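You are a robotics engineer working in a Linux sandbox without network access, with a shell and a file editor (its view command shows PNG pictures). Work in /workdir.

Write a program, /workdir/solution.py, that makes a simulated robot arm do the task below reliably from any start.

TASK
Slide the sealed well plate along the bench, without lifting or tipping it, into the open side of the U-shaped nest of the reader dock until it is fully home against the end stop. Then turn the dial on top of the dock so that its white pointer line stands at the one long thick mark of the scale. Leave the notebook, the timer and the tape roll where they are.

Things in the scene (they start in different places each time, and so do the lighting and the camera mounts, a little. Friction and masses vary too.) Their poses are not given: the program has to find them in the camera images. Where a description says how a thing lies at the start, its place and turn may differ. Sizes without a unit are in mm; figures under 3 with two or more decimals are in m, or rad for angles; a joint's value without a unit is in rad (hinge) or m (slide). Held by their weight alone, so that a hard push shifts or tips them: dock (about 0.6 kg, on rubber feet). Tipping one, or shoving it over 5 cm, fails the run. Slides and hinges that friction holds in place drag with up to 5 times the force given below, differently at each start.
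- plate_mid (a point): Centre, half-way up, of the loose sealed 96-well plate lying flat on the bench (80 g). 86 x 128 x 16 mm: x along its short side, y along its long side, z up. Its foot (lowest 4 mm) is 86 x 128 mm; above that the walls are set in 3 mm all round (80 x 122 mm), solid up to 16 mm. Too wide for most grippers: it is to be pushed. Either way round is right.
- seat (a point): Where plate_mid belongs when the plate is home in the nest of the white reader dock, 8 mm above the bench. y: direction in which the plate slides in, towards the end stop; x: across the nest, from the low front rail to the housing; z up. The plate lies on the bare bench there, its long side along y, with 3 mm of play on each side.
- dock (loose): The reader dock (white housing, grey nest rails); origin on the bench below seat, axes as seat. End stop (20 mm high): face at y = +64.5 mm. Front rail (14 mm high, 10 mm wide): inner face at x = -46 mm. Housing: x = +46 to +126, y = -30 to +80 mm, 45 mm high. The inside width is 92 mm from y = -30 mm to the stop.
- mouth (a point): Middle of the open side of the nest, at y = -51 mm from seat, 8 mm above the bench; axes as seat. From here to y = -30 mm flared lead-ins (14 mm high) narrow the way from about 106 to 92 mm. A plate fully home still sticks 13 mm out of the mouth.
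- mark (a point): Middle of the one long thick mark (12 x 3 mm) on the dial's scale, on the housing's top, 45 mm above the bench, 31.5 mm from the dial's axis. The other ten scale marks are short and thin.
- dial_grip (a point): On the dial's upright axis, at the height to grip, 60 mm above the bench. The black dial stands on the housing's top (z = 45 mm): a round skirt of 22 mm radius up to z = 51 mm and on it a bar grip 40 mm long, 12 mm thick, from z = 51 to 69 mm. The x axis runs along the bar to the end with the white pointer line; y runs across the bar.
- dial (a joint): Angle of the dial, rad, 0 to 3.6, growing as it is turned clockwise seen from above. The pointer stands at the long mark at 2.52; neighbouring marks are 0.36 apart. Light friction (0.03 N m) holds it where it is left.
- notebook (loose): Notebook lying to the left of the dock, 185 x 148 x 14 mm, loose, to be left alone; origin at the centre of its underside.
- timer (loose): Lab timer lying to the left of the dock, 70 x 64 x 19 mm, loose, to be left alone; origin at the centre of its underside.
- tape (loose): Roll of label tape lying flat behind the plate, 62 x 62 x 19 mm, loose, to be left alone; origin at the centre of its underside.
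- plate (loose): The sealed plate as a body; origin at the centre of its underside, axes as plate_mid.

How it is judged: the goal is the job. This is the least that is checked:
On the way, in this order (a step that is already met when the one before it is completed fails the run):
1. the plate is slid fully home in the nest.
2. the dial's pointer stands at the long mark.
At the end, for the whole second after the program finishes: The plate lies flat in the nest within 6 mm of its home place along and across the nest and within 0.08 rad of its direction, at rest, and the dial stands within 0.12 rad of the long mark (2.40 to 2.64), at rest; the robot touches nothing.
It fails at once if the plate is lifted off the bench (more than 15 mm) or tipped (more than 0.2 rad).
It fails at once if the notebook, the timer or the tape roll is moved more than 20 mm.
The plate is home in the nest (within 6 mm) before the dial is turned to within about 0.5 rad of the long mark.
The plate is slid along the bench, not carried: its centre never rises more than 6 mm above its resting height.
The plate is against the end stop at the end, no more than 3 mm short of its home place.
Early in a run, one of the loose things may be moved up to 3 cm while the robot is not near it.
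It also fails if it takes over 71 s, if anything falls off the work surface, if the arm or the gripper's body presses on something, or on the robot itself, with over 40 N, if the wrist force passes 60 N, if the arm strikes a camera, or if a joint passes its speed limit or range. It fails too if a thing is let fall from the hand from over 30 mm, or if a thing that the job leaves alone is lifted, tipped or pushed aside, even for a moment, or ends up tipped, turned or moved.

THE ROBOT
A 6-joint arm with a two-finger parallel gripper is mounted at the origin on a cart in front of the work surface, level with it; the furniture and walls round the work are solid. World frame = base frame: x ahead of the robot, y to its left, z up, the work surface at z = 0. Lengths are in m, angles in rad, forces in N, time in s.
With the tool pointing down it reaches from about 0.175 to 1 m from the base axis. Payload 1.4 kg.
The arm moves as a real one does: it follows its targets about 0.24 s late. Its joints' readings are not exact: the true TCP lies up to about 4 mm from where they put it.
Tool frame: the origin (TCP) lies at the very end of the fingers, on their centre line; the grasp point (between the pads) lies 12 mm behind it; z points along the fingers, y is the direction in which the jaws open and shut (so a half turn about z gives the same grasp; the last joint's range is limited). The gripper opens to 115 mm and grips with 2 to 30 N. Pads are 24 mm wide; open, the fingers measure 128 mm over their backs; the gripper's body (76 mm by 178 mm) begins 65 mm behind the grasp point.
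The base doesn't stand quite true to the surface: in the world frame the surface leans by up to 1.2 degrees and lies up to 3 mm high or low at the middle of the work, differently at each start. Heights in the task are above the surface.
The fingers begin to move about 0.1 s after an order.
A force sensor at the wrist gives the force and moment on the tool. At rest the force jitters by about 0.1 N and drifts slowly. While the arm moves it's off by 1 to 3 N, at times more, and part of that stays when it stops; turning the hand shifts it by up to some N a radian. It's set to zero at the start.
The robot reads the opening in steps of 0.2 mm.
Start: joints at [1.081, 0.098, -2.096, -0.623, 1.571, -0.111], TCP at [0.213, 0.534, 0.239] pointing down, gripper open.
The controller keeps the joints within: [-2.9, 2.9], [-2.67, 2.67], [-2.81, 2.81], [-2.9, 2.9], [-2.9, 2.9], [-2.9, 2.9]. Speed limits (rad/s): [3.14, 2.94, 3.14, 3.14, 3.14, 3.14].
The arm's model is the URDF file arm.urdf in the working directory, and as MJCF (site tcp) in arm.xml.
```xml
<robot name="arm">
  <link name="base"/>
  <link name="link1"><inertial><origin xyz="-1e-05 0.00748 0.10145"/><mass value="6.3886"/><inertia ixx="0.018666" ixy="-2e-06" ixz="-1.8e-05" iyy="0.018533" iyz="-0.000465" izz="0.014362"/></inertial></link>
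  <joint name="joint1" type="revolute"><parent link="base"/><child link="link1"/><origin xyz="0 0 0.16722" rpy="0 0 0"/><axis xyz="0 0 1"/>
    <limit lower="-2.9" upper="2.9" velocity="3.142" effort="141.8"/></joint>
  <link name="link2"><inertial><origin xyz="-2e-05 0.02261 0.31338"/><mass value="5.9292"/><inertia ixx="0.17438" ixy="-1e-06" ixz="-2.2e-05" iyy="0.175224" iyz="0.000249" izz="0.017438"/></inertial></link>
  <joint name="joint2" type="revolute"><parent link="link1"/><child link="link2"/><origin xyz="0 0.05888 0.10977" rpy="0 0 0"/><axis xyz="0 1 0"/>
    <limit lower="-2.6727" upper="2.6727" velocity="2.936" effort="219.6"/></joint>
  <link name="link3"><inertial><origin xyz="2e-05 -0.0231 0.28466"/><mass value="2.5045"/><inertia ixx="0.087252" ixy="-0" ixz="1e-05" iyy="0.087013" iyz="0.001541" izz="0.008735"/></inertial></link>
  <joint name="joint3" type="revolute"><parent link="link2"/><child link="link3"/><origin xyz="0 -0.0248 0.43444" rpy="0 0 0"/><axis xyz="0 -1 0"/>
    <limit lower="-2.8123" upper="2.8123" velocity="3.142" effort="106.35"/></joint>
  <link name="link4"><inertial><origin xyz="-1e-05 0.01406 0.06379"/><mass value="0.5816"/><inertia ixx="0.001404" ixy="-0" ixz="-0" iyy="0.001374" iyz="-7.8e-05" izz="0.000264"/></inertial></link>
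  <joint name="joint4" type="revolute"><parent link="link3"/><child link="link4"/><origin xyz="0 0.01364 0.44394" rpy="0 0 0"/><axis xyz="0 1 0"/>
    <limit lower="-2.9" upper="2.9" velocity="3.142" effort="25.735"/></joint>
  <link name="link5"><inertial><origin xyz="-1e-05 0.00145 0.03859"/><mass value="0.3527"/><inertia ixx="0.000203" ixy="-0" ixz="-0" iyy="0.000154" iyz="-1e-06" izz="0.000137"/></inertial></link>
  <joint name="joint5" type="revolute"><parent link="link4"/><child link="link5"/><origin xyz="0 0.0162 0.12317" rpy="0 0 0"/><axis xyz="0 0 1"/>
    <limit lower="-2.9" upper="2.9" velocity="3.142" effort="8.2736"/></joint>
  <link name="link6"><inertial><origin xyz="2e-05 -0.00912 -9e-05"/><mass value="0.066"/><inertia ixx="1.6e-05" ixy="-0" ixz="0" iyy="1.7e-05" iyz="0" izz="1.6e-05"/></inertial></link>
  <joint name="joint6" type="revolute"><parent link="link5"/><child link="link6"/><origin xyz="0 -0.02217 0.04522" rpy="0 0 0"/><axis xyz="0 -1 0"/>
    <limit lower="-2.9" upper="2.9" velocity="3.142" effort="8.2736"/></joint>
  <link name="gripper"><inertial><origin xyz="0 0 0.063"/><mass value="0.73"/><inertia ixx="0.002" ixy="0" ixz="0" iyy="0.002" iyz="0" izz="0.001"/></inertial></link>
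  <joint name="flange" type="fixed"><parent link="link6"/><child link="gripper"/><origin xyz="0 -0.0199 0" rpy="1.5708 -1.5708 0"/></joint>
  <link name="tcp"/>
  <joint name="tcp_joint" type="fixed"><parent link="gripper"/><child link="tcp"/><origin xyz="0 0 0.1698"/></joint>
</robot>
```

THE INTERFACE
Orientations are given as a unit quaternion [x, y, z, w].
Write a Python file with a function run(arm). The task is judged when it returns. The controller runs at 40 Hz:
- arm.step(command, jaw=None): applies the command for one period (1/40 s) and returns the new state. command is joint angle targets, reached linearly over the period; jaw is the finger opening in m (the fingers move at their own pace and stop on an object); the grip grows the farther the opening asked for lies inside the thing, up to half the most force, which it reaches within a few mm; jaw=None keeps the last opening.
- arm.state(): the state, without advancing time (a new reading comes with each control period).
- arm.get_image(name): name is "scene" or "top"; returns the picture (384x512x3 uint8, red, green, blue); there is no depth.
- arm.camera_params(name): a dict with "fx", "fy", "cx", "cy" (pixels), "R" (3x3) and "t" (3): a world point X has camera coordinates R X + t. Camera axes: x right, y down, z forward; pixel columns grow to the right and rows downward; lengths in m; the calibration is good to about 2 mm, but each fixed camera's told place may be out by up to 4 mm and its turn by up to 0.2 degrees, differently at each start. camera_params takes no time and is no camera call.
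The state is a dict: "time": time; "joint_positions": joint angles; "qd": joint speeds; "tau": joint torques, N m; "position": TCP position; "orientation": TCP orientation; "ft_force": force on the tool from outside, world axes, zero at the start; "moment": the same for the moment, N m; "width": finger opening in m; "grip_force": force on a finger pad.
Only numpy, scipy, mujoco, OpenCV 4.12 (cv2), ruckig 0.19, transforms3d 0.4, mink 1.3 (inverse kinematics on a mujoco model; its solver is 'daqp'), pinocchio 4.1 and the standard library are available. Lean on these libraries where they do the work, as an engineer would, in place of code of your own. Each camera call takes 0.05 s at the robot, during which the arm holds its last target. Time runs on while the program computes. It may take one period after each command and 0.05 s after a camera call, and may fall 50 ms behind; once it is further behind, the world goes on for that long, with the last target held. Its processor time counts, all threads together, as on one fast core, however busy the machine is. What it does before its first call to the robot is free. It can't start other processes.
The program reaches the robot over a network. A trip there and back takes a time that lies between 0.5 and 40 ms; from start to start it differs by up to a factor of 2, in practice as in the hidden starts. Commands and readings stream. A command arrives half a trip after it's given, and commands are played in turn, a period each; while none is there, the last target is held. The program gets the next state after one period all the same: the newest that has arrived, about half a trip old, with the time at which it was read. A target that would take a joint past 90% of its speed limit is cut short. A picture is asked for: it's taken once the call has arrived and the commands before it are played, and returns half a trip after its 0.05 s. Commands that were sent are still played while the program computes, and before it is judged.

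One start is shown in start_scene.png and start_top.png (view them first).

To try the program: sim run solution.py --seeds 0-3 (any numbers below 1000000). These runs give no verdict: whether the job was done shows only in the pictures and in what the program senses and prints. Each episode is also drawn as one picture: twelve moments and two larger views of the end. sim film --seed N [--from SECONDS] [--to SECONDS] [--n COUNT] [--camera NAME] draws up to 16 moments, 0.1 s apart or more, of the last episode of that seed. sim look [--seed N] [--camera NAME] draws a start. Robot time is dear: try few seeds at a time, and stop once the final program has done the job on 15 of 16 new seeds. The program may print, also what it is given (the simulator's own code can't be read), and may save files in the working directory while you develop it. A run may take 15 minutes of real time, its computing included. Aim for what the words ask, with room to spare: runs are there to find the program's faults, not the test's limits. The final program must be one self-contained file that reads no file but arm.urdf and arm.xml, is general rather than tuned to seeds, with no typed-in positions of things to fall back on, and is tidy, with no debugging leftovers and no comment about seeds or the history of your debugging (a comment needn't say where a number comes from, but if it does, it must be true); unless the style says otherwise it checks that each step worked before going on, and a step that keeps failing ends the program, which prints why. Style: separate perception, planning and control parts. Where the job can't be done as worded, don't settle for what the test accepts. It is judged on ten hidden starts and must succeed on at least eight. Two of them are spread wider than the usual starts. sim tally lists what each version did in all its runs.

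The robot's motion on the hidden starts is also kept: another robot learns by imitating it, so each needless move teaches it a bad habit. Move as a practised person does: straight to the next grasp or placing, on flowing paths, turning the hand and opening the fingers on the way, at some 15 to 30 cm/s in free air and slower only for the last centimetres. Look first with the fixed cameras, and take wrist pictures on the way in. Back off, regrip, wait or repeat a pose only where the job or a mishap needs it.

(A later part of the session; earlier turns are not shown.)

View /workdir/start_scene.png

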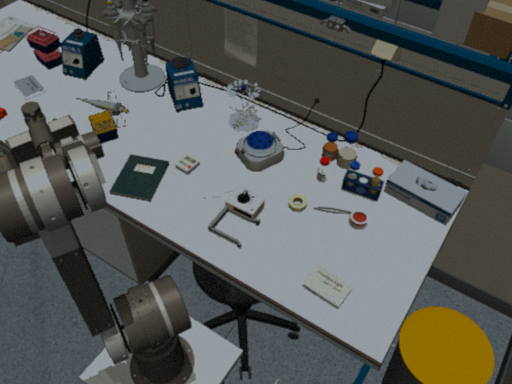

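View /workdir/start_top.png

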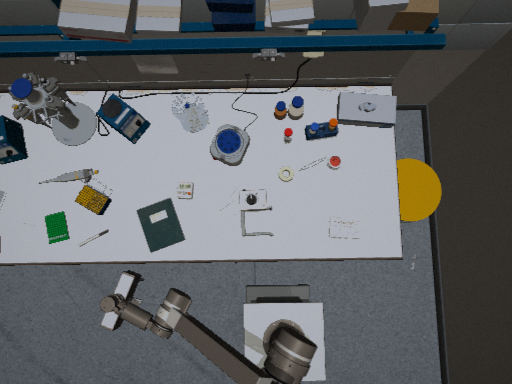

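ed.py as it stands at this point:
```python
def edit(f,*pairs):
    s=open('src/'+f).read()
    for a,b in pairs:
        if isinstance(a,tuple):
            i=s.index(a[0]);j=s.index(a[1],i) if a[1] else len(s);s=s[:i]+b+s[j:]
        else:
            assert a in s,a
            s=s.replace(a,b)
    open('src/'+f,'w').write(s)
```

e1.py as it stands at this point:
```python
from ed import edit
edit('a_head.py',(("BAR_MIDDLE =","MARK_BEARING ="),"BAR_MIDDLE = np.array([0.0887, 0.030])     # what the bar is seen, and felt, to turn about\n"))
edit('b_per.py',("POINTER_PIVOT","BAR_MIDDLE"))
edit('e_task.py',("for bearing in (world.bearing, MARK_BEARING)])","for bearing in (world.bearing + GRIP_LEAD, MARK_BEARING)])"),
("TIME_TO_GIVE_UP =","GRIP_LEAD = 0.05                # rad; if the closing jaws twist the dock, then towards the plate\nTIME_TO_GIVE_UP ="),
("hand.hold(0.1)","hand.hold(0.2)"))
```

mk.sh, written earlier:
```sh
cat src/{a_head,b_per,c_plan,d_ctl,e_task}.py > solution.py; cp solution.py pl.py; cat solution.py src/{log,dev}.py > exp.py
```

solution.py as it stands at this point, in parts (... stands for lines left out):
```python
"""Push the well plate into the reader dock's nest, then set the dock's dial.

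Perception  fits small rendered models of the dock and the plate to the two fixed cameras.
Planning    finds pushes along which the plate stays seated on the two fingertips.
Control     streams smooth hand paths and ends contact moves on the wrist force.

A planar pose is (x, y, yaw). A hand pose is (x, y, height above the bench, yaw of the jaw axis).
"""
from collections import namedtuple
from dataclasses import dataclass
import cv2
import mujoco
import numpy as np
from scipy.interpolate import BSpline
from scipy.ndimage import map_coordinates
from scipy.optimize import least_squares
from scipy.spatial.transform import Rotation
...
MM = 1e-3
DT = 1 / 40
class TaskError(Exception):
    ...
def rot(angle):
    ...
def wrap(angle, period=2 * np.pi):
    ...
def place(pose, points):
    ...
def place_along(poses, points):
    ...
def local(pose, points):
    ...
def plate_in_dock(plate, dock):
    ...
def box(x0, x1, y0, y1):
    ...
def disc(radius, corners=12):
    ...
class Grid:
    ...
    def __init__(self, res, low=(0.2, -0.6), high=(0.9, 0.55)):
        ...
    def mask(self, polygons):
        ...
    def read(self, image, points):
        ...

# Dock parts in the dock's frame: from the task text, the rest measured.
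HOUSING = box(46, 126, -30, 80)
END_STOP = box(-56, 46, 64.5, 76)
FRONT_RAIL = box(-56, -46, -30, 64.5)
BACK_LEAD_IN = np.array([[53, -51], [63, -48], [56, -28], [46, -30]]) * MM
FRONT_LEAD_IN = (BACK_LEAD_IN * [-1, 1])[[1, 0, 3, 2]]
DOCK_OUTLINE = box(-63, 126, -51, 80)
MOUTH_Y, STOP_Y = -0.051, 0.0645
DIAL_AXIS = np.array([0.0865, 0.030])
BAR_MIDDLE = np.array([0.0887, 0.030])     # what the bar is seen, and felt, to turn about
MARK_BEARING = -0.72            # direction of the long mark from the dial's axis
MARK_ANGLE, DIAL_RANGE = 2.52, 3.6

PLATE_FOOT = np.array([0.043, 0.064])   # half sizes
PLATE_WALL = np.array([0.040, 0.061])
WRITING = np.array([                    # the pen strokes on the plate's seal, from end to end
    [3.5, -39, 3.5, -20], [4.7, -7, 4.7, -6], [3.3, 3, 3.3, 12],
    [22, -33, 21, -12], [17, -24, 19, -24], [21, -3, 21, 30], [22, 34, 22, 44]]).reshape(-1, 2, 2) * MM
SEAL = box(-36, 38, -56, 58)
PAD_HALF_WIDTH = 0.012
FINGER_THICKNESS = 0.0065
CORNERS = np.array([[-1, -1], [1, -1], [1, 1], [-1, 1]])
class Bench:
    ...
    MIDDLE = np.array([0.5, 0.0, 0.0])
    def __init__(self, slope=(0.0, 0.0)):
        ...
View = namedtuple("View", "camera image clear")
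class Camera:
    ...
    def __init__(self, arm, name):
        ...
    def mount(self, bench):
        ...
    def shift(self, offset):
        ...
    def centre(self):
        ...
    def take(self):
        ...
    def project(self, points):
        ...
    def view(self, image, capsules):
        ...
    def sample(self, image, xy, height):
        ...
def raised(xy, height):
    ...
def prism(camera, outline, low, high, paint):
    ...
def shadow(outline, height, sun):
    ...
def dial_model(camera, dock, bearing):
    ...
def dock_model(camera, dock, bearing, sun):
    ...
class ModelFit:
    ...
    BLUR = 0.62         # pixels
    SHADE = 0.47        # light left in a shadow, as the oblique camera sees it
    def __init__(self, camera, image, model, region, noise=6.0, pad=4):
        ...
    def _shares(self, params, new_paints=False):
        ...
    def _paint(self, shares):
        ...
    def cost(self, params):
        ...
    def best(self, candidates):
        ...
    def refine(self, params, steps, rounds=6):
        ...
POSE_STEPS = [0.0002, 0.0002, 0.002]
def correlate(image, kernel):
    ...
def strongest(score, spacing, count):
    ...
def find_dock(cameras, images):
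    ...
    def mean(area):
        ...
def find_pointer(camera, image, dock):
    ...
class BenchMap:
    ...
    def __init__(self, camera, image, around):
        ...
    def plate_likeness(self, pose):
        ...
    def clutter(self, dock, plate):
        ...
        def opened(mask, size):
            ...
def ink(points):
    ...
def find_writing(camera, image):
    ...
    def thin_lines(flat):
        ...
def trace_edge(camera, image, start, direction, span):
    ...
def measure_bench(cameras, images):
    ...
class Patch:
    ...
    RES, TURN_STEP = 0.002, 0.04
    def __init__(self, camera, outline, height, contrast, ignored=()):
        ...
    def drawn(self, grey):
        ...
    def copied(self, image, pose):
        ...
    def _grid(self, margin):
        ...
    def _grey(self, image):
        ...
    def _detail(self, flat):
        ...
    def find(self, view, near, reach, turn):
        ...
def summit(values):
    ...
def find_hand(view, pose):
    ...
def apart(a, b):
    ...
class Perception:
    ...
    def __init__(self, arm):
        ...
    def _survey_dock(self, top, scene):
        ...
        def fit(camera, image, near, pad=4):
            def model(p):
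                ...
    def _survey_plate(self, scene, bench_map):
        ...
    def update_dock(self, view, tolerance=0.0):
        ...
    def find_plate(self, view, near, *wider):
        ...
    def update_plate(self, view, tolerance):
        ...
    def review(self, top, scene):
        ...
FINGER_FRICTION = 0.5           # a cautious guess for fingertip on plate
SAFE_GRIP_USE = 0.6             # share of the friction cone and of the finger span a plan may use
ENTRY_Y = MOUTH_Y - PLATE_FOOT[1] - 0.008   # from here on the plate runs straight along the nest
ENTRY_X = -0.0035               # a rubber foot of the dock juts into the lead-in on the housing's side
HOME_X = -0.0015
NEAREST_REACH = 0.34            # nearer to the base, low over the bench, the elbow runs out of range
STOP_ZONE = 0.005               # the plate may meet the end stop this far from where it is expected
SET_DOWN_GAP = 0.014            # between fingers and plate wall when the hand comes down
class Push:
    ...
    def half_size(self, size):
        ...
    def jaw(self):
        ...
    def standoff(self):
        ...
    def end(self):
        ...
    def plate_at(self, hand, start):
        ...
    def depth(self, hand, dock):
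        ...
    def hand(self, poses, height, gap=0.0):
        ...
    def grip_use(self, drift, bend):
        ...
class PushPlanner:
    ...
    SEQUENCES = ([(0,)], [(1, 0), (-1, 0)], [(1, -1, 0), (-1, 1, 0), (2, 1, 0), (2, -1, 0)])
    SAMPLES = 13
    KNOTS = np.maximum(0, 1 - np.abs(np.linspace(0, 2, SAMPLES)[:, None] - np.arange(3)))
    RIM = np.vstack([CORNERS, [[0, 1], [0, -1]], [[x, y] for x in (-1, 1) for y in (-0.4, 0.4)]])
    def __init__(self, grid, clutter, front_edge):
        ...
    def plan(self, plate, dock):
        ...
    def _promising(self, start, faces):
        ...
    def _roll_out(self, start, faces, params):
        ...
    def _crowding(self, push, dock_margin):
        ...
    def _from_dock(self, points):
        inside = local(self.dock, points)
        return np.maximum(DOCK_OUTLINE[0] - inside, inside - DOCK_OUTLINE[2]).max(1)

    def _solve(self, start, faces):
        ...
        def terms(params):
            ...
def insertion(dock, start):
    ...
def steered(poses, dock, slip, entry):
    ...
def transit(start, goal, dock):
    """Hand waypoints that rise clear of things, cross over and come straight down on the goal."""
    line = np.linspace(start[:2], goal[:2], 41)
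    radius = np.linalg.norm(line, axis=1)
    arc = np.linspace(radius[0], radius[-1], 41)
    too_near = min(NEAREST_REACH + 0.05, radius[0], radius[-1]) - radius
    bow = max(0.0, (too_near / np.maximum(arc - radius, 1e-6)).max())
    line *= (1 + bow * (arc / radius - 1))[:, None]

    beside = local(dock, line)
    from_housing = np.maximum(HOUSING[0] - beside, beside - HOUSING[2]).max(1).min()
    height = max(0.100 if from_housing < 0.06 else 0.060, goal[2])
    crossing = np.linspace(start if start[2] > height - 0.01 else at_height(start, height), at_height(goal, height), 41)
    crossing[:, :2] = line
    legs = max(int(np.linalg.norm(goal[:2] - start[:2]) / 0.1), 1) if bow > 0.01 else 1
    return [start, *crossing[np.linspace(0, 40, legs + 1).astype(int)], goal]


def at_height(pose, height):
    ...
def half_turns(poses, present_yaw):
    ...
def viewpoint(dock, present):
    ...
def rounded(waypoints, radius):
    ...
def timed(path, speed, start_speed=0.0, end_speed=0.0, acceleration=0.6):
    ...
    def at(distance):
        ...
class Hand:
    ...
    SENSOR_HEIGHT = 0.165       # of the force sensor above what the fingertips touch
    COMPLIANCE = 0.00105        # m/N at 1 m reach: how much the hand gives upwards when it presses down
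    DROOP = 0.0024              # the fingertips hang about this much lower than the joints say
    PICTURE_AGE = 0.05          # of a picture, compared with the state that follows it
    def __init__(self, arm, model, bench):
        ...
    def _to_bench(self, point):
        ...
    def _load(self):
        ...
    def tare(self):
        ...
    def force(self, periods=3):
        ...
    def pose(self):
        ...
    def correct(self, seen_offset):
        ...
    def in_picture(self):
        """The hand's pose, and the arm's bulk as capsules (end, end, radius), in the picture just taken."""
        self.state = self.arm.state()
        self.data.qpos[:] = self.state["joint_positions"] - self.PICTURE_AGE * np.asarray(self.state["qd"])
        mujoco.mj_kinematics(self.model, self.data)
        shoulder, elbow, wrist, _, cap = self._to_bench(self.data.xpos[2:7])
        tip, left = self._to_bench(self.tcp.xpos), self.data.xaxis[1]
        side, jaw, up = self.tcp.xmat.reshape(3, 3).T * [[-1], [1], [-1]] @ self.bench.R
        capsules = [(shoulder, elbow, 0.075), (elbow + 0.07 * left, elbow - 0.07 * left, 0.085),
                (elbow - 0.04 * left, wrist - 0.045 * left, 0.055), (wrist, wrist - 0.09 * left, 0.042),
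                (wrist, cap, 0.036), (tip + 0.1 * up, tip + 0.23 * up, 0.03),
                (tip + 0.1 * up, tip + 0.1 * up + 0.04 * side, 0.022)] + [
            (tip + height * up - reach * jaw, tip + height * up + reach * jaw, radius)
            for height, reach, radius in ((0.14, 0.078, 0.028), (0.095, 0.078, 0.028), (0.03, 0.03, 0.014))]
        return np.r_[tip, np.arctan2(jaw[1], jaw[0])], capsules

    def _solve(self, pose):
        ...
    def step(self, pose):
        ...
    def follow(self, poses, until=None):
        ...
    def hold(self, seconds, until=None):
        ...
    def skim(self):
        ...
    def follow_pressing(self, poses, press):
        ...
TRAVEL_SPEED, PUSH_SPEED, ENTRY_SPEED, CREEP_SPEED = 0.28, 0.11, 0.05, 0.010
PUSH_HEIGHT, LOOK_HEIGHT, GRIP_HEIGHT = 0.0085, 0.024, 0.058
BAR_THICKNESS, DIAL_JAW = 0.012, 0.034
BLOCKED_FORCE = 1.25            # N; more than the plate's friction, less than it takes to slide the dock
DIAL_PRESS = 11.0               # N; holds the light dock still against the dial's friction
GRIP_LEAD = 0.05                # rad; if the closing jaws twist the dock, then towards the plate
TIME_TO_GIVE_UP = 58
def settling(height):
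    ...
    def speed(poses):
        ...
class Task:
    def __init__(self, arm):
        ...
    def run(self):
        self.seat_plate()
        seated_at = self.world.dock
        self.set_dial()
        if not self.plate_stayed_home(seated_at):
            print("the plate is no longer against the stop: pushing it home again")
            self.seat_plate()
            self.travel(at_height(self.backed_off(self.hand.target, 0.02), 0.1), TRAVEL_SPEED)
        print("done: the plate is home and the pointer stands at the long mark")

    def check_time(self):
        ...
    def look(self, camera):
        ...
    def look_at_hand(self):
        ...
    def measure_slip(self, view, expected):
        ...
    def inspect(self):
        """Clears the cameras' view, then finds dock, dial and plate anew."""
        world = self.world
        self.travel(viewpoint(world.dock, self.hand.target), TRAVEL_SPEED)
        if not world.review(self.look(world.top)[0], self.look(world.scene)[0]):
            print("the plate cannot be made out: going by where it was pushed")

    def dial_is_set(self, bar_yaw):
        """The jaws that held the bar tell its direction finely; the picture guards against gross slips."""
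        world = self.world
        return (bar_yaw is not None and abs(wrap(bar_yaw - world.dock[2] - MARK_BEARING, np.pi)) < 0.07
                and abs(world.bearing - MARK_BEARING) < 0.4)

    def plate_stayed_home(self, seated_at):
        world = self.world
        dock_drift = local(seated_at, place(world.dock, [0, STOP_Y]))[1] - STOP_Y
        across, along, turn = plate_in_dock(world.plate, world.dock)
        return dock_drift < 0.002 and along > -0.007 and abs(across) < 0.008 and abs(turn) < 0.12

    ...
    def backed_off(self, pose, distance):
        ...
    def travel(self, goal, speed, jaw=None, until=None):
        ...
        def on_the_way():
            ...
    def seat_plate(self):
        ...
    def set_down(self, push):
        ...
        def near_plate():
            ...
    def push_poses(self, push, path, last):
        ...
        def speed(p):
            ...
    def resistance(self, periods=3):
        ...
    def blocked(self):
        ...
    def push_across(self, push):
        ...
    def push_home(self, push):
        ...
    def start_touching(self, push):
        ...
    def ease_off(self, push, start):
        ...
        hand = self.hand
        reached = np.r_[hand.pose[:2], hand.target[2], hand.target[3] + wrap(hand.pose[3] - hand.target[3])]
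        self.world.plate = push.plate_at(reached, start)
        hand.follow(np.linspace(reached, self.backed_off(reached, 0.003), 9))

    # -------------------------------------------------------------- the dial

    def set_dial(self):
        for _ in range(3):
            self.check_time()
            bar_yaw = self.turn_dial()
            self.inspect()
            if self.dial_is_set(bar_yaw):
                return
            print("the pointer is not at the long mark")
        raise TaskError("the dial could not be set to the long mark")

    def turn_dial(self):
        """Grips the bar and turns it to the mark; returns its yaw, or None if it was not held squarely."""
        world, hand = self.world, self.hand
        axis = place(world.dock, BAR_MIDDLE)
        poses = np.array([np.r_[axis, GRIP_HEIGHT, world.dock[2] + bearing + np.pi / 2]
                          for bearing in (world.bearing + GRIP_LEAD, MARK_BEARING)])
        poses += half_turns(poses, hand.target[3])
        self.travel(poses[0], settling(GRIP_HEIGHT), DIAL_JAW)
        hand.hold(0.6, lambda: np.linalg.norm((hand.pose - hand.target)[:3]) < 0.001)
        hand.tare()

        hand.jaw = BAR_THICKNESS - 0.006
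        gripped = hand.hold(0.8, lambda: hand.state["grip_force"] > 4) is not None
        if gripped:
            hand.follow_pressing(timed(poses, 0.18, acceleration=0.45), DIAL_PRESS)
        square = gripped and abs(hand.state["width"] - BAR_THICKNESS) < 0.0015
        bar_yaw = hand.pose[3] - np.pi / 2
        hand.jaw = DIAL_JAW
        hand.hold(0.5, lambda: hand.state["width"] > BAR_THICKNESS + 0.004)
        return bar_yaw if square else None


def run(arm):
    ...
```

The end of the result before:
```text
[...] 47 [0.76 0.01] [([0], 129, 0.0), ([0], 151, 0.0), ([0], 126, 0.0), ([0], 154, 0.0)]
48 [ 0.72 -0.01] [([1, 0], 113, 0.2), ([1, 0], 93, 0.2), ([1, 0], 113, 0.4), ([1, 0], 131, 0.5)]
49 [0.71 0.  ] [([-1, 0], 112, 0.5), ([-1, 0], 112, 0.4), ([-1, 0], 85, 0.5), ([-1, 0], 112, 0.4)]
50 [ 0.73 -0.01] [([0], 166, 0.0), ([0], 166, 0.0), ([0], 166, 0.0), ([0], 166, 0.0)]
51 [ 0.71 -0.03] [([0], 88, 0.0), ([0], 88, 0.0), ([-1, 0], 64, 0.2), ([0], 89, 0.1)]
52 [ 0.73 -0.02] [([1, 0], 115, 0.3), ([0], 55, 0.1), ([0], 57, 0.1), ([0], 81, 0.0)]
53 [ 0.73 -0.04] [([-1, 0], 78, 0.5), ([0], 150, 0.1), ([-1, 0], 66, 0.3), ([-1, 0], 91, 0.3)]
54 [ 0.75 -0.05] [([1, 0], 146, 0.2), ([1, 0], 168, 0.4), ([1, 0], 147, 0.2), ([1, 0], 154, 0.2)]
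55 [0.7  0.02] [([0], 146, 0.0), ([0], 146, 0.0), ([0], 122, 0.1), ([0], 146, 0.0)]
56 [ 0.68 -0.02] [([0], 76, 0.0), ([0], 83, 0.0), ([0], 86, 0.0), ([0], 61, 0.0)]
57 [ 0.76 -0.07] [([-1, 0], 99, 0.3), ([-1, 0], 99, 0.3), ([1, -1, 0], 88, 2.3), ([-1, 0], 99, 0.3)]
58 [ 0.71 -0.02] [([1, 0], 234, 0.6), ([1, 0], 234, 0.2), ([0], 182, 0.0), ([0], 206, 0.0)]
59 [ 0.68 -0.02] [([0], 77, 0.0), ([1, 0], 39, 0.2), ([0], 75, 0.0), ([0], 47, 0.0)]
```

```bash
cd /workdir && cat > t25.py <<'E'
from pl import *
import pickle,time,sys
class A:
    def __init__(s,d): s.d=d
    def get_image(s,n): return s.d[n][0]
    def camera_params(s,n): return s.d[n+'_p']
rng=np.random.default_rng(0);An=rng.uniform(0,7,(60,4));I=[]
for s,k in((0,1),(24,1),(29,1),(57,2)):
    d=pickle.load(open(f'data/s{s}.pkl','rb'));P=Perception(A(d));pl=PushPlanner(P.grid,P.clutter,P.front_edge)
    a=An[s,k];dp=np.r_[.03*np.cos(a),.03*np.sin(a),0];o=pl._solve;L=[]
    def f(a,b): r=o(a,b);L.append((b,r));return r
    pl._solve=f;D=P.dock+dp*(k==2);Q=P.plate+dp*(k==1)
    try: pl.plan(Q,D)
    except TaskError: pass
    print(s,dp.round(3),plate_in_dock(Q,D).round(3),[(b,round(float(r[0]),1)) for b,r in L])
    g=Grid(.001,(.3,-.42),(.82,.25));im=P.top.sample(d['top'][0],g.xy,.01).copy();im[P.grid.read(P.clutter*1.,g.xy)>.5,1]//=2
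    px=lambda p:((p-g.low)[:,::-1]/g.res).astype('i');cv2.polylines(im,[px(place(D,DOCK_OUTLINE))],1,(0,0,255))
    R=min([r for b,r in L if len(b)<3],key=lambda r:r[0])[2]
    for p in R:
        for q in p.path[::6]: cv2.polylines(im,[px(place(q,CORNERS*p.half_size(PLATE_FOOT)))],1,(255,0,0))
        w=p.jaw/2+.0065;cv2.polylines(im,[px(place(p.path[0],CORNERS*[w,.012]-[0,p.standoff+.014]))],1,(0,160,0),2)
    I.append(im[::-1,::-1])
cv2.imwrite('/tmp/z.png',np.vstack([np.hstack(I[:2]),np.hstack(I[2:])])[...,::-1])
E
OMP_NUM_THREADS=1 python t25.py
```

View /tmp/z.png

```text
0 [-0.009  0.028  0.   ] [ 0.053 -0.13   0.884] [((0,), 8.3), ((1, 0), 5.2), ((-1, 0), 9.1), ((1, -1, 0), 5.2), ((-1, 1, 0), 7.3), ((2, 1, 0), 5.0), ((2, -1, 0), 5.0)]
24 [0.026 0.015 0.   ] [ 0.1   -0.211 -0.469] [((0,), 13.8), ((1, 0), 5.5), ((1, -1, 0), 5.5), ((-1, 1, 0), 2.5), ((2, 1, 0), 5.4), ((2, -1, 0), 5.4)]
29 [0.027 0.013 0.   ] [ 0.225 -0.248  0.185] [((0,), 16.7), ((1, 0), 7.4), ((1, -1, 0), 7.4), ((-1, 1, 0), 10.2), ((2, 1, 0), 0.0), ((2, -1, 0), 0.0)]
57 [ 0.008 -0.029  0.   ] [-0.146 -0.127  0.601] [((0,), 286.0), ((-1, 0), 2.0), ((1, -1, 0), 0.0), ((-1, 1, 0), 1.3), ((2, 1, 0), 0.0), ((2, -1, 0), 0.0)]
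```

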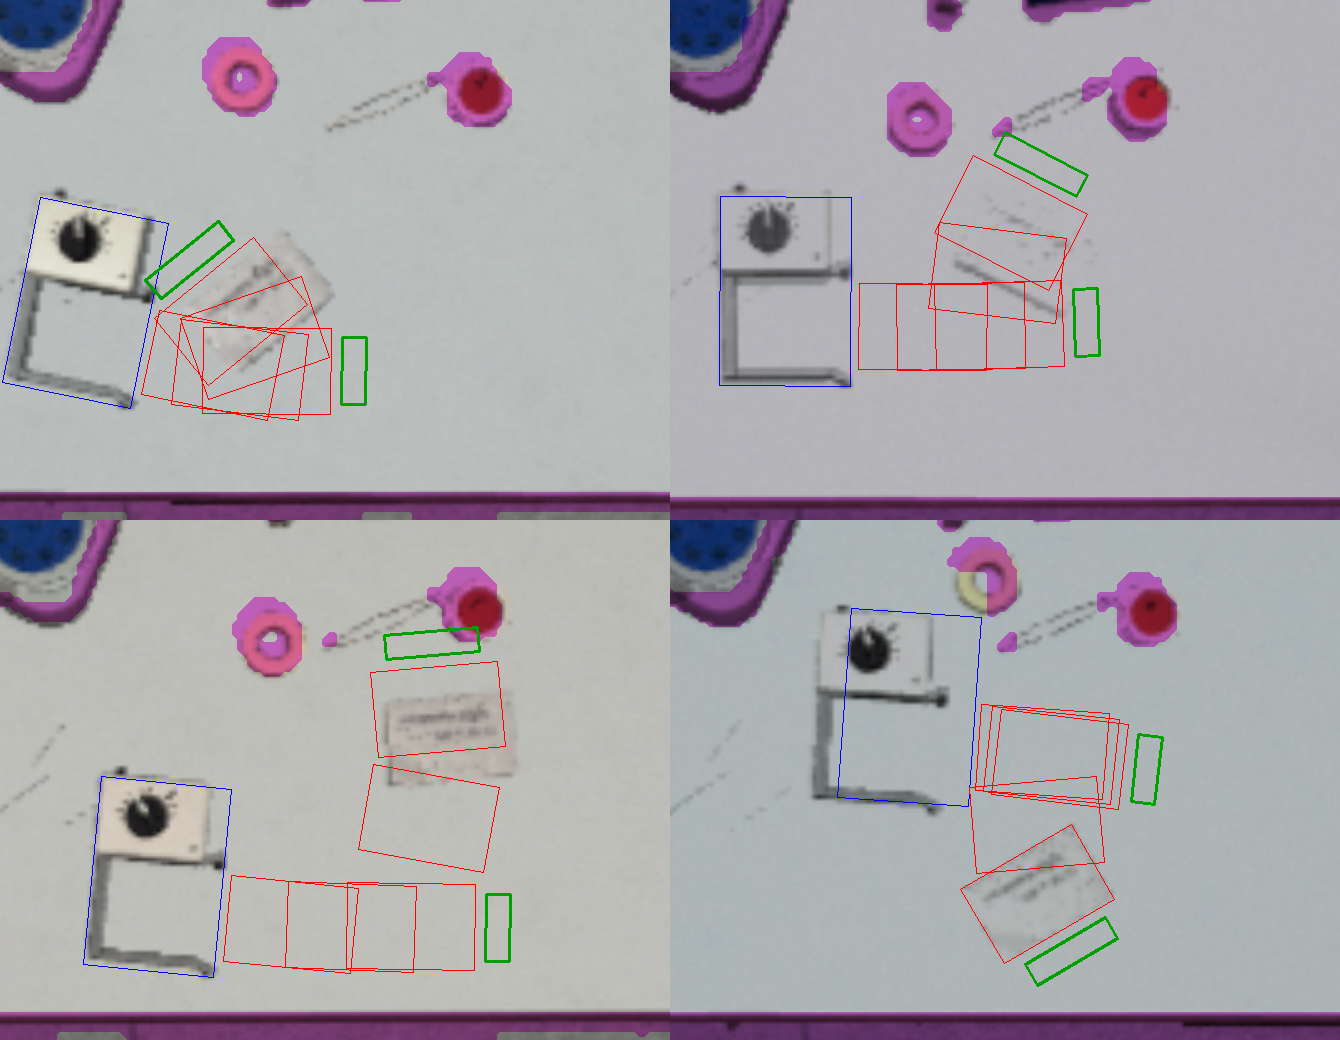

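```bash
cd /workdir && cat > e1.py <<'E'
from ed import edit
edit('a_head.py',("DOCK_OUTLINE = box(-63, 126, -51, 80)","NEST_OUTLINE = box(-63, 63, -51, 80)"),
("def disc(",'''def outside(rectangle, points):
    """How far points lie outside a rectangle; negative inside it."""
    return np.maximum(rectangle[0] - points, points - rectangle[2]).max(-1)


def disc('''),
("Perception  fits small rendered models of the dock and the plate to the two fixed cameras.","Perception  fits a small rendered model of the dock, and the plate's writing, to the fixed cameras."))
edit('c_plan.py',("        inside = local(self.dock, points)\n        return np.maximum(DOCK_OUTLINE[0] - inside, inside - DOCK_OUTLINE[2]).max(1)",
"        points = local(self.dock, points)\n        return np.minimum(outside(NEST_OUTLINE, points), outside(HOUSING, points))"),
("    beside = local(dock, line)\n    from_housing = np.maximum(HOUSING[0] - beside, beside - HOUSING[2]).max(1).min()\n","    from_housing = outside(HOUSING, local(dock, line)).min()\n"))
edit('d_ctl.py',(("        capsules = [(shoulder","        return np.r_[tip"),'''        capsules = [
            (shoulder, elbow, 0.075), (elbow + 0.07 * left, elbow - 0.07 * left, 0.085),
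            (elbow - 0.04 * left, wrist - 0.045 * left, 0.055), (wrist, wrist - 0.09 * left, 0.042),
            (wrist, cap, 0.036), (tip + 0.1 * up, tip + 0.23 * up, 0.03),
            (tip + 0.1 * up, tip + 0.1 * up + 0.04 * side, 0.022)]
        for height, reach, radius in ((0.14, 0.078, 0.028), (0.095, 0.078, 0.028), (0.03, 0.03, 0.014)):
            capsules.append((tip + height * up - reach * jaw, tip + height * up + reach * jaw, radius))
'''))
edit('e_task.py',
('        print("done: the plate is home and the pointer stands at the long mark")','''        across, along, turn = plate_in_dock(self.world.plate, self.world.dock)
        print(f"done: plate {along / MM:+.1f} mm along, {across / MM:+.1f} mm across and {turn:+.3f} rad "
              f"from home; dial at {dial:.2f} rad")'''),
("        self.set_dial()\n","        dial = self.set_dial()\n"),
(("    def dial_is_set","    def plate_stayed"),'''    def dial_reading(self, bar_yaw):
        """The jaws that held the bar tell the dial's angle finely; the picture guards against gross slips."""
        seen = MARK_ANGLE - (self.world.bearing - MARK_BEARING)
        felt = MARK_ANGLE - wrap(bar_yaw - self.world.dock[2] - MARK_BEARING, np.pi)
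        return felt if abs(felt - seen) < 0.4 else seen

'''),
(("    def set_dial","    def turn_dial"),'''    def set_dial(self):
        """Turns the dial until it is found at the long mark, and returns its angle."""
        for _ in range(3):
            self.check_time()
            bar_yaw = self.turn_dial()
            self.inspect()
            if bar_yaw is None:
                print("the dial's bar was not held squarely")
                continue
            angle = self.dial_reading(bar_yaw)
            if abs(angle - MARK_ANGLE) < 0.07:
                return angle
            print(f"the dial stands at {angle:.2f} rad, not at the long mark")
        raise TaskError("the dial could not be set to the long mark")

'''))
s=open('src/dev.py').read();import re
s=re.sub(r"(?m)^ *spy\(Task,'dial_is_set'.*\n","",s);open('src/dev.py','w').write(s)
E
python e1.py; bash mk.sh; python -m pyflakes solution.py 2>&1 | head; python - <<'E'
import re,ast
s=open('/workdir/solution.py').read()
names=set(re.findall(r'(?m)^\s*def (\w+)',s))|set(re.findall(r'\b([A-Z][A-Z_]{2,})\b',s))
print([n for n in names if len(re.findall(r'\b'+n+r'\b',s))<2], max(map(len,s.splitlines())),len(s.splitlines()))
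print(re.findall(r'[^\n]\n\n(?:def|class) \w+',s), '\n\n\n\n' in s)
E
sed -n '/^def correlate/,/^def find_hand/p;/^class Perception/,/def update_dock/p' solution.py
```

```text
solution.py:15:1: 'scipy.interpolate.BSpline' imported but unused
['INTER_LINEAR', 'BORDER_REPLICATE', 'TCP', 'MORPH_CLOSE', 'MORPH_OPEN', 'MORPH_BLACKHAT'] 120 1332
['y\n\ndef rot', 'n\n\nclass Bench', '.\n\ndef prism', ']\n\ndef trace_edge', 'l\n\ndef rounded'] False
def correlate(image, kernel):
    padded = np.pad(image, len(kernel) // 2, mode="edge")
    return cv2.matchTemplate(padded, kernel.astype(np.float32), cv2.TM_CCORR)


def strongest(score, spacing, count):
    """Cells of the highest peaks of a score map, best first."""
    peaks = np.argwhere(score == cv2.dilate(score, np.ones((spacing, spacing))))
    return [tuple(peak) for peak in peaks[np.argsort(-score[tuple(peaks.T)])[:count]]]


def find_dock(cameras, images):
    """Rough dock pose: a dark disc on a bright ground, with the two rails beside it."""
    lights = [np.log(image.max(2) + 10) / camera.gamma for camera, image in zip(cameras, images)]
    grid = Grid(0.004)
    view = cameras[0].sample(lights[0], grid.xy, 0.051)
    dx, dy = np.mgrid[-9:10, -9:10] * grid.res
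    radius, angle = np.hypot(dx, dy), np.arctan2(dy, dx)

    def mean(area):
        return correlate(view, area / area.sum())

    ring = [mean((np.abs(radius - 0.031) < 0.005) & (np.cos(angle - a) > 0.7))
            for a in np.arange(4) * np.pi / 2]
    contrast = np.maximum(np.min(ring, 0) - mean(radius < 0.019), 0)

    lines = [((x, -30), (x, 50)) for x in (-51, -75, -27)] + [((-40, y), (20, y)) for y in (70, 94, 46)]
    strips = np.vstack([np.linspace(a, b, 12) for a, b in lines]) * MM - DIAL_AXIS
    yaws = np.arange(-np.pi, np.pi, 0.025)
    found = []
    for peak in strongest(contrast, 11, 8):
        poses = np.c_[np.tile(grid.xy[peak], (len(yaws), 1)), yaws]
        level = sum(np.median(camera.sample(light, place_along(poses, strips), 0.008).reshape(-1, 2, 3, 12), 3)
                    for camera, light in zip(cameras, lights))
        rails = (level[..., 1:].mean(2) - level[..., 0]).min(1)
        score = contrast[peak] * np.convolve(rails, [0.25, 0.5, 0.25], "same")
        found.append((score.max(), poses[score.argmax()]))
    score, pose = max(found, key=lambda f: f[0])
    if score < 0.05:
        raise TaskError("the dock is not to be seen")
    return np.r_[place(pose, -DIAL_AXIS), pose[2]]


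def find_pointer(camera, image, dock):
    """Rough bearing of the dial's white line in the dock's frame."""
    bearings = MARK_BEARING + MARK_ANGLE - np.arange(-0.2, DIAL_RANGE + 0.2, 0.05)
    poses = np.c_[np.tile(place(dock, BAR_MIDDLE), (len(bearings), 1)), dock[2] + bearings]
    line = place_along(poses, np.linspace([0.005, 0], [0.014, 0], 6))
    level = camera.sample(image, line, 0.069).mean((1, 2))
    bright = np.maximum(level - (0.4 * level.min() + 0.6 * level.max()), 0) + 1e-9
    bright *= np.abs(bearings - bearings[level.argmax()]) < 0.5
    return bright @ bearings / bright.sum()


class BenchMap:
    """The oblique picture laid out on the bench, as differences from the bare bench's colour."""

    def __init__(self, camera, image, around):
        self.grid = Grid(0.005)
        view = camera.sample(np.log(cv2.GaussianBlur(image, (0, 0), 0.8)) / camera.gamma, self.grid.xy, 0.010)
        x, y = (self.grid.xy - around).reshape(-1, 2).T
        basis, colour = np.c_[np.ones(len(x)), x, y, x * x, x * y, y * y], view.reshape(-1, 3)
        change = colour - np.median(colour[(np.abs(x) < 0.12) & (np.abs(y + 0.1) < 0.35)], 0)
        for tolerance in (0.06, 0.04, 0.025):
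            bare = np.flatnonzero(np.abs(change).max(1) < tolerance)[::5]
            change = colour - basis @ np.linalg.lstsq(basis[bare], colour[bare], rcond=None)[0]
        change = change.reshape(view.shape).astype(np.float32)
        self.shade = change.mean(2)
        self.tint = np.linalg.norm(change - self.shade[..., None], axis=2)
        self.strength = np.hypot(self.shade, 1.5 * self.tint)

    def plate_likeness(self, pose):
        """Up to 1 for a pale patch of the plate's size at this pose, with bare bench round it."""
        other = np.clip(self.strength / 0.02 - 0.7, 0, 1)
        pale = other * (np.abs(self.shade) < 0.4) * (self.tint < 0.2)
        body, near, far = (self.grid.mask([place(pose, CORNERS * (PLATE_FOOT + d))]) for d in (-0.003, 0.005, 0.018))
        return pale[body].mean() - other[far & ~near].mean()

    def clutter(self, dock, plate):
        """Cells taken by other things; broad grey patches are shadows and do not count."""
        def opened(mask, size):
            return cv2.morphologyEx(mask.astype(np.uint8), cv2.MORPH_OPEN, np.ones((size, size), np.uint8))

        grey = (self.tint < 0.06) & (self.shade < -0.05) & (self.shade > -0.55)
        shadows = cv2.dilate(opened(grey, 5), np.ones((5, 5), np.uint8)) > 0
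        own = self.grid.mask([place(dock, box(-90, 175, -85, 125)), place(plate, box(-60, 60, -81, 81))])
        return opened((self.strength > 0.15) & ~shadows & ~own, 2) > 0


def ink(points):
    """How dark the writing makes the plate's seal at points in the plate's frame (log of the level)."""
    start, stroke = WRITING[:, 0], WRITING[:, 1] - WRITING[:, 0]
    offset = points[..., None, :] - start
    share = np.clip((offset * stroke).sum(-1) / (stroke ** 2).sum(-1), 0, 1)
    distance = np.linalg.norm(offset - share[..., None] * stroke, axis=-1).min(-1)
    return 0.22 * np.exp(-0.5 * (distance / 0.0035) ** 2).astype(np.float32)


def find_writing(camera, image):
    """Rough plate poses: where the picture's thin lines are most like the writing on the seal."""
    def thin_lines(flat):
        return cv2.GaussianBlur(cv2.morphologyEx(flat, cv2.MORPH_BLACKHAT, np.ones((4, 4), np.uint8)), (0, 0), 0.6)

    grid = Grid(0.004)
    flat = camera.sample(np.log(image.sum(2)) / camera.gamma, grid.xy, 0.016)
    lines = thin_lines(flat)
    lines -= cv2.GaussianBlur(lines, (0, 0), 3)
    ground = cv2.morphologyEx(flat, cv2.MORPH_CLOSE, np.ones((4, 4), np.uint8))
    unevenness = (ground - cv2.GaussianBlur(ground, (0, 0), 2)) ** 2
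    cells = np.stack(np.mgrid[-16:17, -16:17], -1) * grid.res
    yaws, scores = np.arange(-24, 24) * np.pi / 24, []
    for yaw in yaws:
        seal = (np.abs(cells @ rot(yaw)) < SEAL[2] - 0.004).all(2)
        pattern = thin_lines(-ink(cells @ rot(yaw)))
        pattern = seal * (pattern - cv2.GaussianBlur(pattern, (0, 0), 3))
        energy = correlate(lines ** 2 + unevenness, seal) + (pattern ** 2).sum()
        scores.append(2 * correlate(lines, pattern) / energy)
    score = np.max(scores, 0)
    peaks = strongest(score, 11, 6)
    return [np.r_[grid.xy[peak], yaws[np.argmax([s[peak] for s in scores])]] for peak in peaks]

def trace_edge(camera, image, start, direction, span):
    """Line fit to where the bench's bright top ends, looking outwards from points along a line.

    Returns the polynomial of the distance out from the line over the distance along it, or None.
    """
    along, out = np.linspace(*span, 60), np.arange(0, 0.7, 0.0015)
    outwards = -np.array(direction[::-1], float)
    points = start + along[:, None, None] * np.array(direction) + out[:, None] * outwards
    level = camera.sample(image, points, 0.0).mean(2)
    bench = np.median(level[:, :60])
    dark = level < 0.6 * bench
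    lasting = cv2.blur((level < 0.85 * bench).astype(np.float32), (40, 1), anchor=(0, 0)) > 0.9
    first = np.maximum((dark & lasting).argmax(1), 1)
    before, after = level[np.arange(60), first - 1], level[np.arange(60), first]
    edge = out[first - 1] + 0.0015 * np.clip((before - 0.6 * bench) / np.maximum(before - after, 1e-3), 0, 1)
    line = np.array([0, np.median(edge)])
    for tolerance in (0.012, 0.005, 0.003):
        good = np.abs(edge - np.polyval(line, along)) < tolerance
        if good.sum() < 20:
            return None
        line = np.polyfit(along[good], edge[good], 1)
    return line


def measure_bench(cameras, images):
    """The bench's slope from the parallax of its front and right edges, and the front edge's x (0 if unseen)."""
    slope, front = np.zeros(2), 0.0
    for axis, start, span in ((1, (0.5, 0.0), (-0.4, 0.3)), (0, (0.6, -0.3), (-0.22, 0.22))):
        direction, across = np.eye(2)[axis], 1 - axis
        lines = [trace_edge(c, image, np.array(start), direction, span) for c, image in zip(cameras, images)]
        if any(line is None for line in lines):
            continue
        edge = start[across] - lines[0][1]
        parallax = [(edge - c.centre[across]) / c.centre[2] for c in cameras]
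        slope[axis] = (lines[0][0] - lines[1][0]) / (parallax[1] - parallax[0])
        if axis == 1:
            front = edge
    return Bench(np.clip(0.9 * slope, -0.021, 0.021)), front


class Patch:
    """What a flat part of a thing looks like, for finding it even beside the arm and in shadows."""

    RES, TURN_STEP = 0.002, 0.04

    def __init__(self, camera, outline, height, contrast, ignored=()):
        self.camera, self.height, self.contrast = camera, height, contrast
        self.low, self.high = outline[0], outline[2]
        self.used = (~self._grid(0).mask(ignored)).astype(np.float32)
        self.pattern = None

    def drawn(self, grey):
        """Takes the pattern from a function that gives the grey level at points in the thing's frame."""
        self.pattern = self._detail(grey(self._grid(8).xy))[8:-8, 8:-8] * self.used
        return self

    def copied(self, image, pose):
        """Takes the pattern from a picture that shows the thing at a pose."""
        return self.drawn(lambda xy: self.camera.sample(self._grey(image), place(pose, xy), self.height))

    def _grid(self, margin):
        return Grid(self.RES, self.low - margin * self.RES, self.high + (margin + 0.5) * self.RES)

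    def _grey(self, image):
        return np.log(image[..., 0] + image[..., 1] + image[..., 2]) / self.camera.gamma

    def _detail(self, flat):
        return np.tanh((cv2.GaussianBlur(flat, (0, 0), 0.8) - cv2.GaussianBlur(flat, (0, 0), 2.5)) / self.contrast)

    def find(self, view, near, reach, turn):
        """Best pose within reach and turn of near, and how well it matches (0 to 1)."""
        margin, turns = int(reach / self.RES), round(turn / self.TURN_STEP)
        cells, grey, energy = self._grid(margin).xy, self._grey(view.image), self.pattern ** 2
        floor = 0.4 * energy.sum()
        peaks = []
        for yaw in near[2] + np.arange(-turns, turns + 1) * self.TURN_STEP:
            xy = place(np.r_[near[:2], yaw], cells)
            seen = self.camera.sample(view.clear, xy, self.height).astype(np.float32)
            detail = self._detail(self.camera.sample(grey, xy, self.height)) * seen
            overlap, expected, found = (cv2.matchTemplate(a, b, cv2.TM_CCORR) for a, b in (
                (detail, self.pattern), (seen, energy), (detail ** 2, self.used)))
            score = overlap / np.sqrt(np.maximum(expected, floor) * np.maximum(found, floor))
            i, j = np.unravel_index(score.argmax(), score.shape)
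            (row, across), (column, along) = summit(score[:, j]), summit(score[i])
            position = near[:2] + rot(yaw) @ [row - margin, column - margin] * self.RES
            peaks.append([*position, yaw, max(across + along - score[i, j], 0)])
        peaks = np.array(peaks)
        index, match = summit(peaks[:, 3])
        return np.array([np.interp(index, range(len(peaks)), column) for column in peaks.T[:3]]), match


def summit(values):
    """Place and height of the top of a row of scores; the height is 0 if the top lies at an end."""
    i = int(values.argmax())
    if i in (0, len(values) - 1):
        return i, 0.0
    before, top, after = values[i - 1:i + 2]
    shift = 0.5 * (after - before) / max(2 * top - before - after, 1e-9)
    return i + shift, top + 0.25 * (after - before) * shift


def find_hand(view, pose):
class Perception:
    """Keeps the poses of dock and plate (in the bench's frame) and the bearing of the dial."""

    def __init__(self, arm):
        self.top, self.scene = Camera(arm, "top"), Camera(arm, "scene")
        top, scene = self.top.take(), self.scene.take()
        self.bench, self.front_edge = measure_bench((self.top, self.scene), (top, scene))
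        self.top.mount(self.bench)
        self.scene.mount(self.bench)
        self._survey_dock(top, scene)

        bench_map = BenchMap(self.scene, scene, self.dock[:2])
        self.plate = self._survey_plate(scene, bench_map)
        self.grid, self.clutter = bench_map.grid, bench_map.clutter(self.dock, self.plate)

        changing = [box(-48, 46, -70, 68), disc(17) + DIAL_AXIS]
        self.dock_patch = Patch(self.top, box(-70, 136, -60, 88), 0.02, 0.15, changing).copied(top, self.dock)
        self.plate_patches = {camera: Patch(camera, SEAL, 0.016, 0.04).copied(image, self.plate)
                              for camera, image in ((self.top, top), (self.scene, scene))}

    def _survey_dock(self, top, scene):
        """Fits the dock and its shadow in both pictures, and brings the cameras to agree on it."""
        def fit(camera, image, near, pad=4):
            def model(p):
                return dock_model(camera, p[:3], self.bearing, p[3:])
            return ModelFit(camera, image, model, model(near), pad=pad)

        rough = np.r_[find_dock((self.top, self.scene), (top, scene)), 0, 0]
        self.bearing = find_pointer(self.top, top, rough[:3])
        oblique = fit(self.scene, scene, rough, pad=7)
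        near = oblique.refine(rough, POSE_STEPS + [0, 0], 6)
        suns = [np.r_[near[:3], x, y] for x in np.linspace(-0.8, 0.8, 5) for y in np.linspace(-0.8, 0.8, 5)]
        from_scene = oblique.refine(oblique.best(suns), POSE_STEPS + [0.02, 0.02], 8)
        axis = np.r_[place(rough, DIAL_AXIS), from_scene[2]]
        near = np.r_[place(axis, -DIAL_AXIS), from_scene[2:]]
        from_top = fit(self.top, top, near).refine(near, POSE_STEPS + [0, 0], 8)

        self.dock = from_top[:3] + [0.35, 0.35, 0.2] * (from_scene - from_top)[:3]
        self.top.shift(from_top[:2] - self.dock[:2])
        self.scene.shift(from_scene[:2] - self.dock[:2])
        self.bearing = find_pointer(self.top, top, self.dock)

    def _survey_plate(self, scene, bench_map):
        """Finds the plate by the writing on its seal, which the oblique camera sees free of glare."""
        writing = Patch(self.scene, SEAL, 0.016, 0.04).drawn(lambda xy: -ink(xy))
        view = self.scene.view(scene, [])
        found = [writing.find(view, pose, 0.012, 0.12) for pose in find_writing(self.scene, scene)]
        pose, match = max(found, key=lambda f: f[1] + 0.3 * bench_map.plate_likeness(f[0]))
        if match < 0.55:
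            raise TaskError("the plate is not to be seen")
        return pose

    def update_dock(self, view, tolerance=0.0):
```

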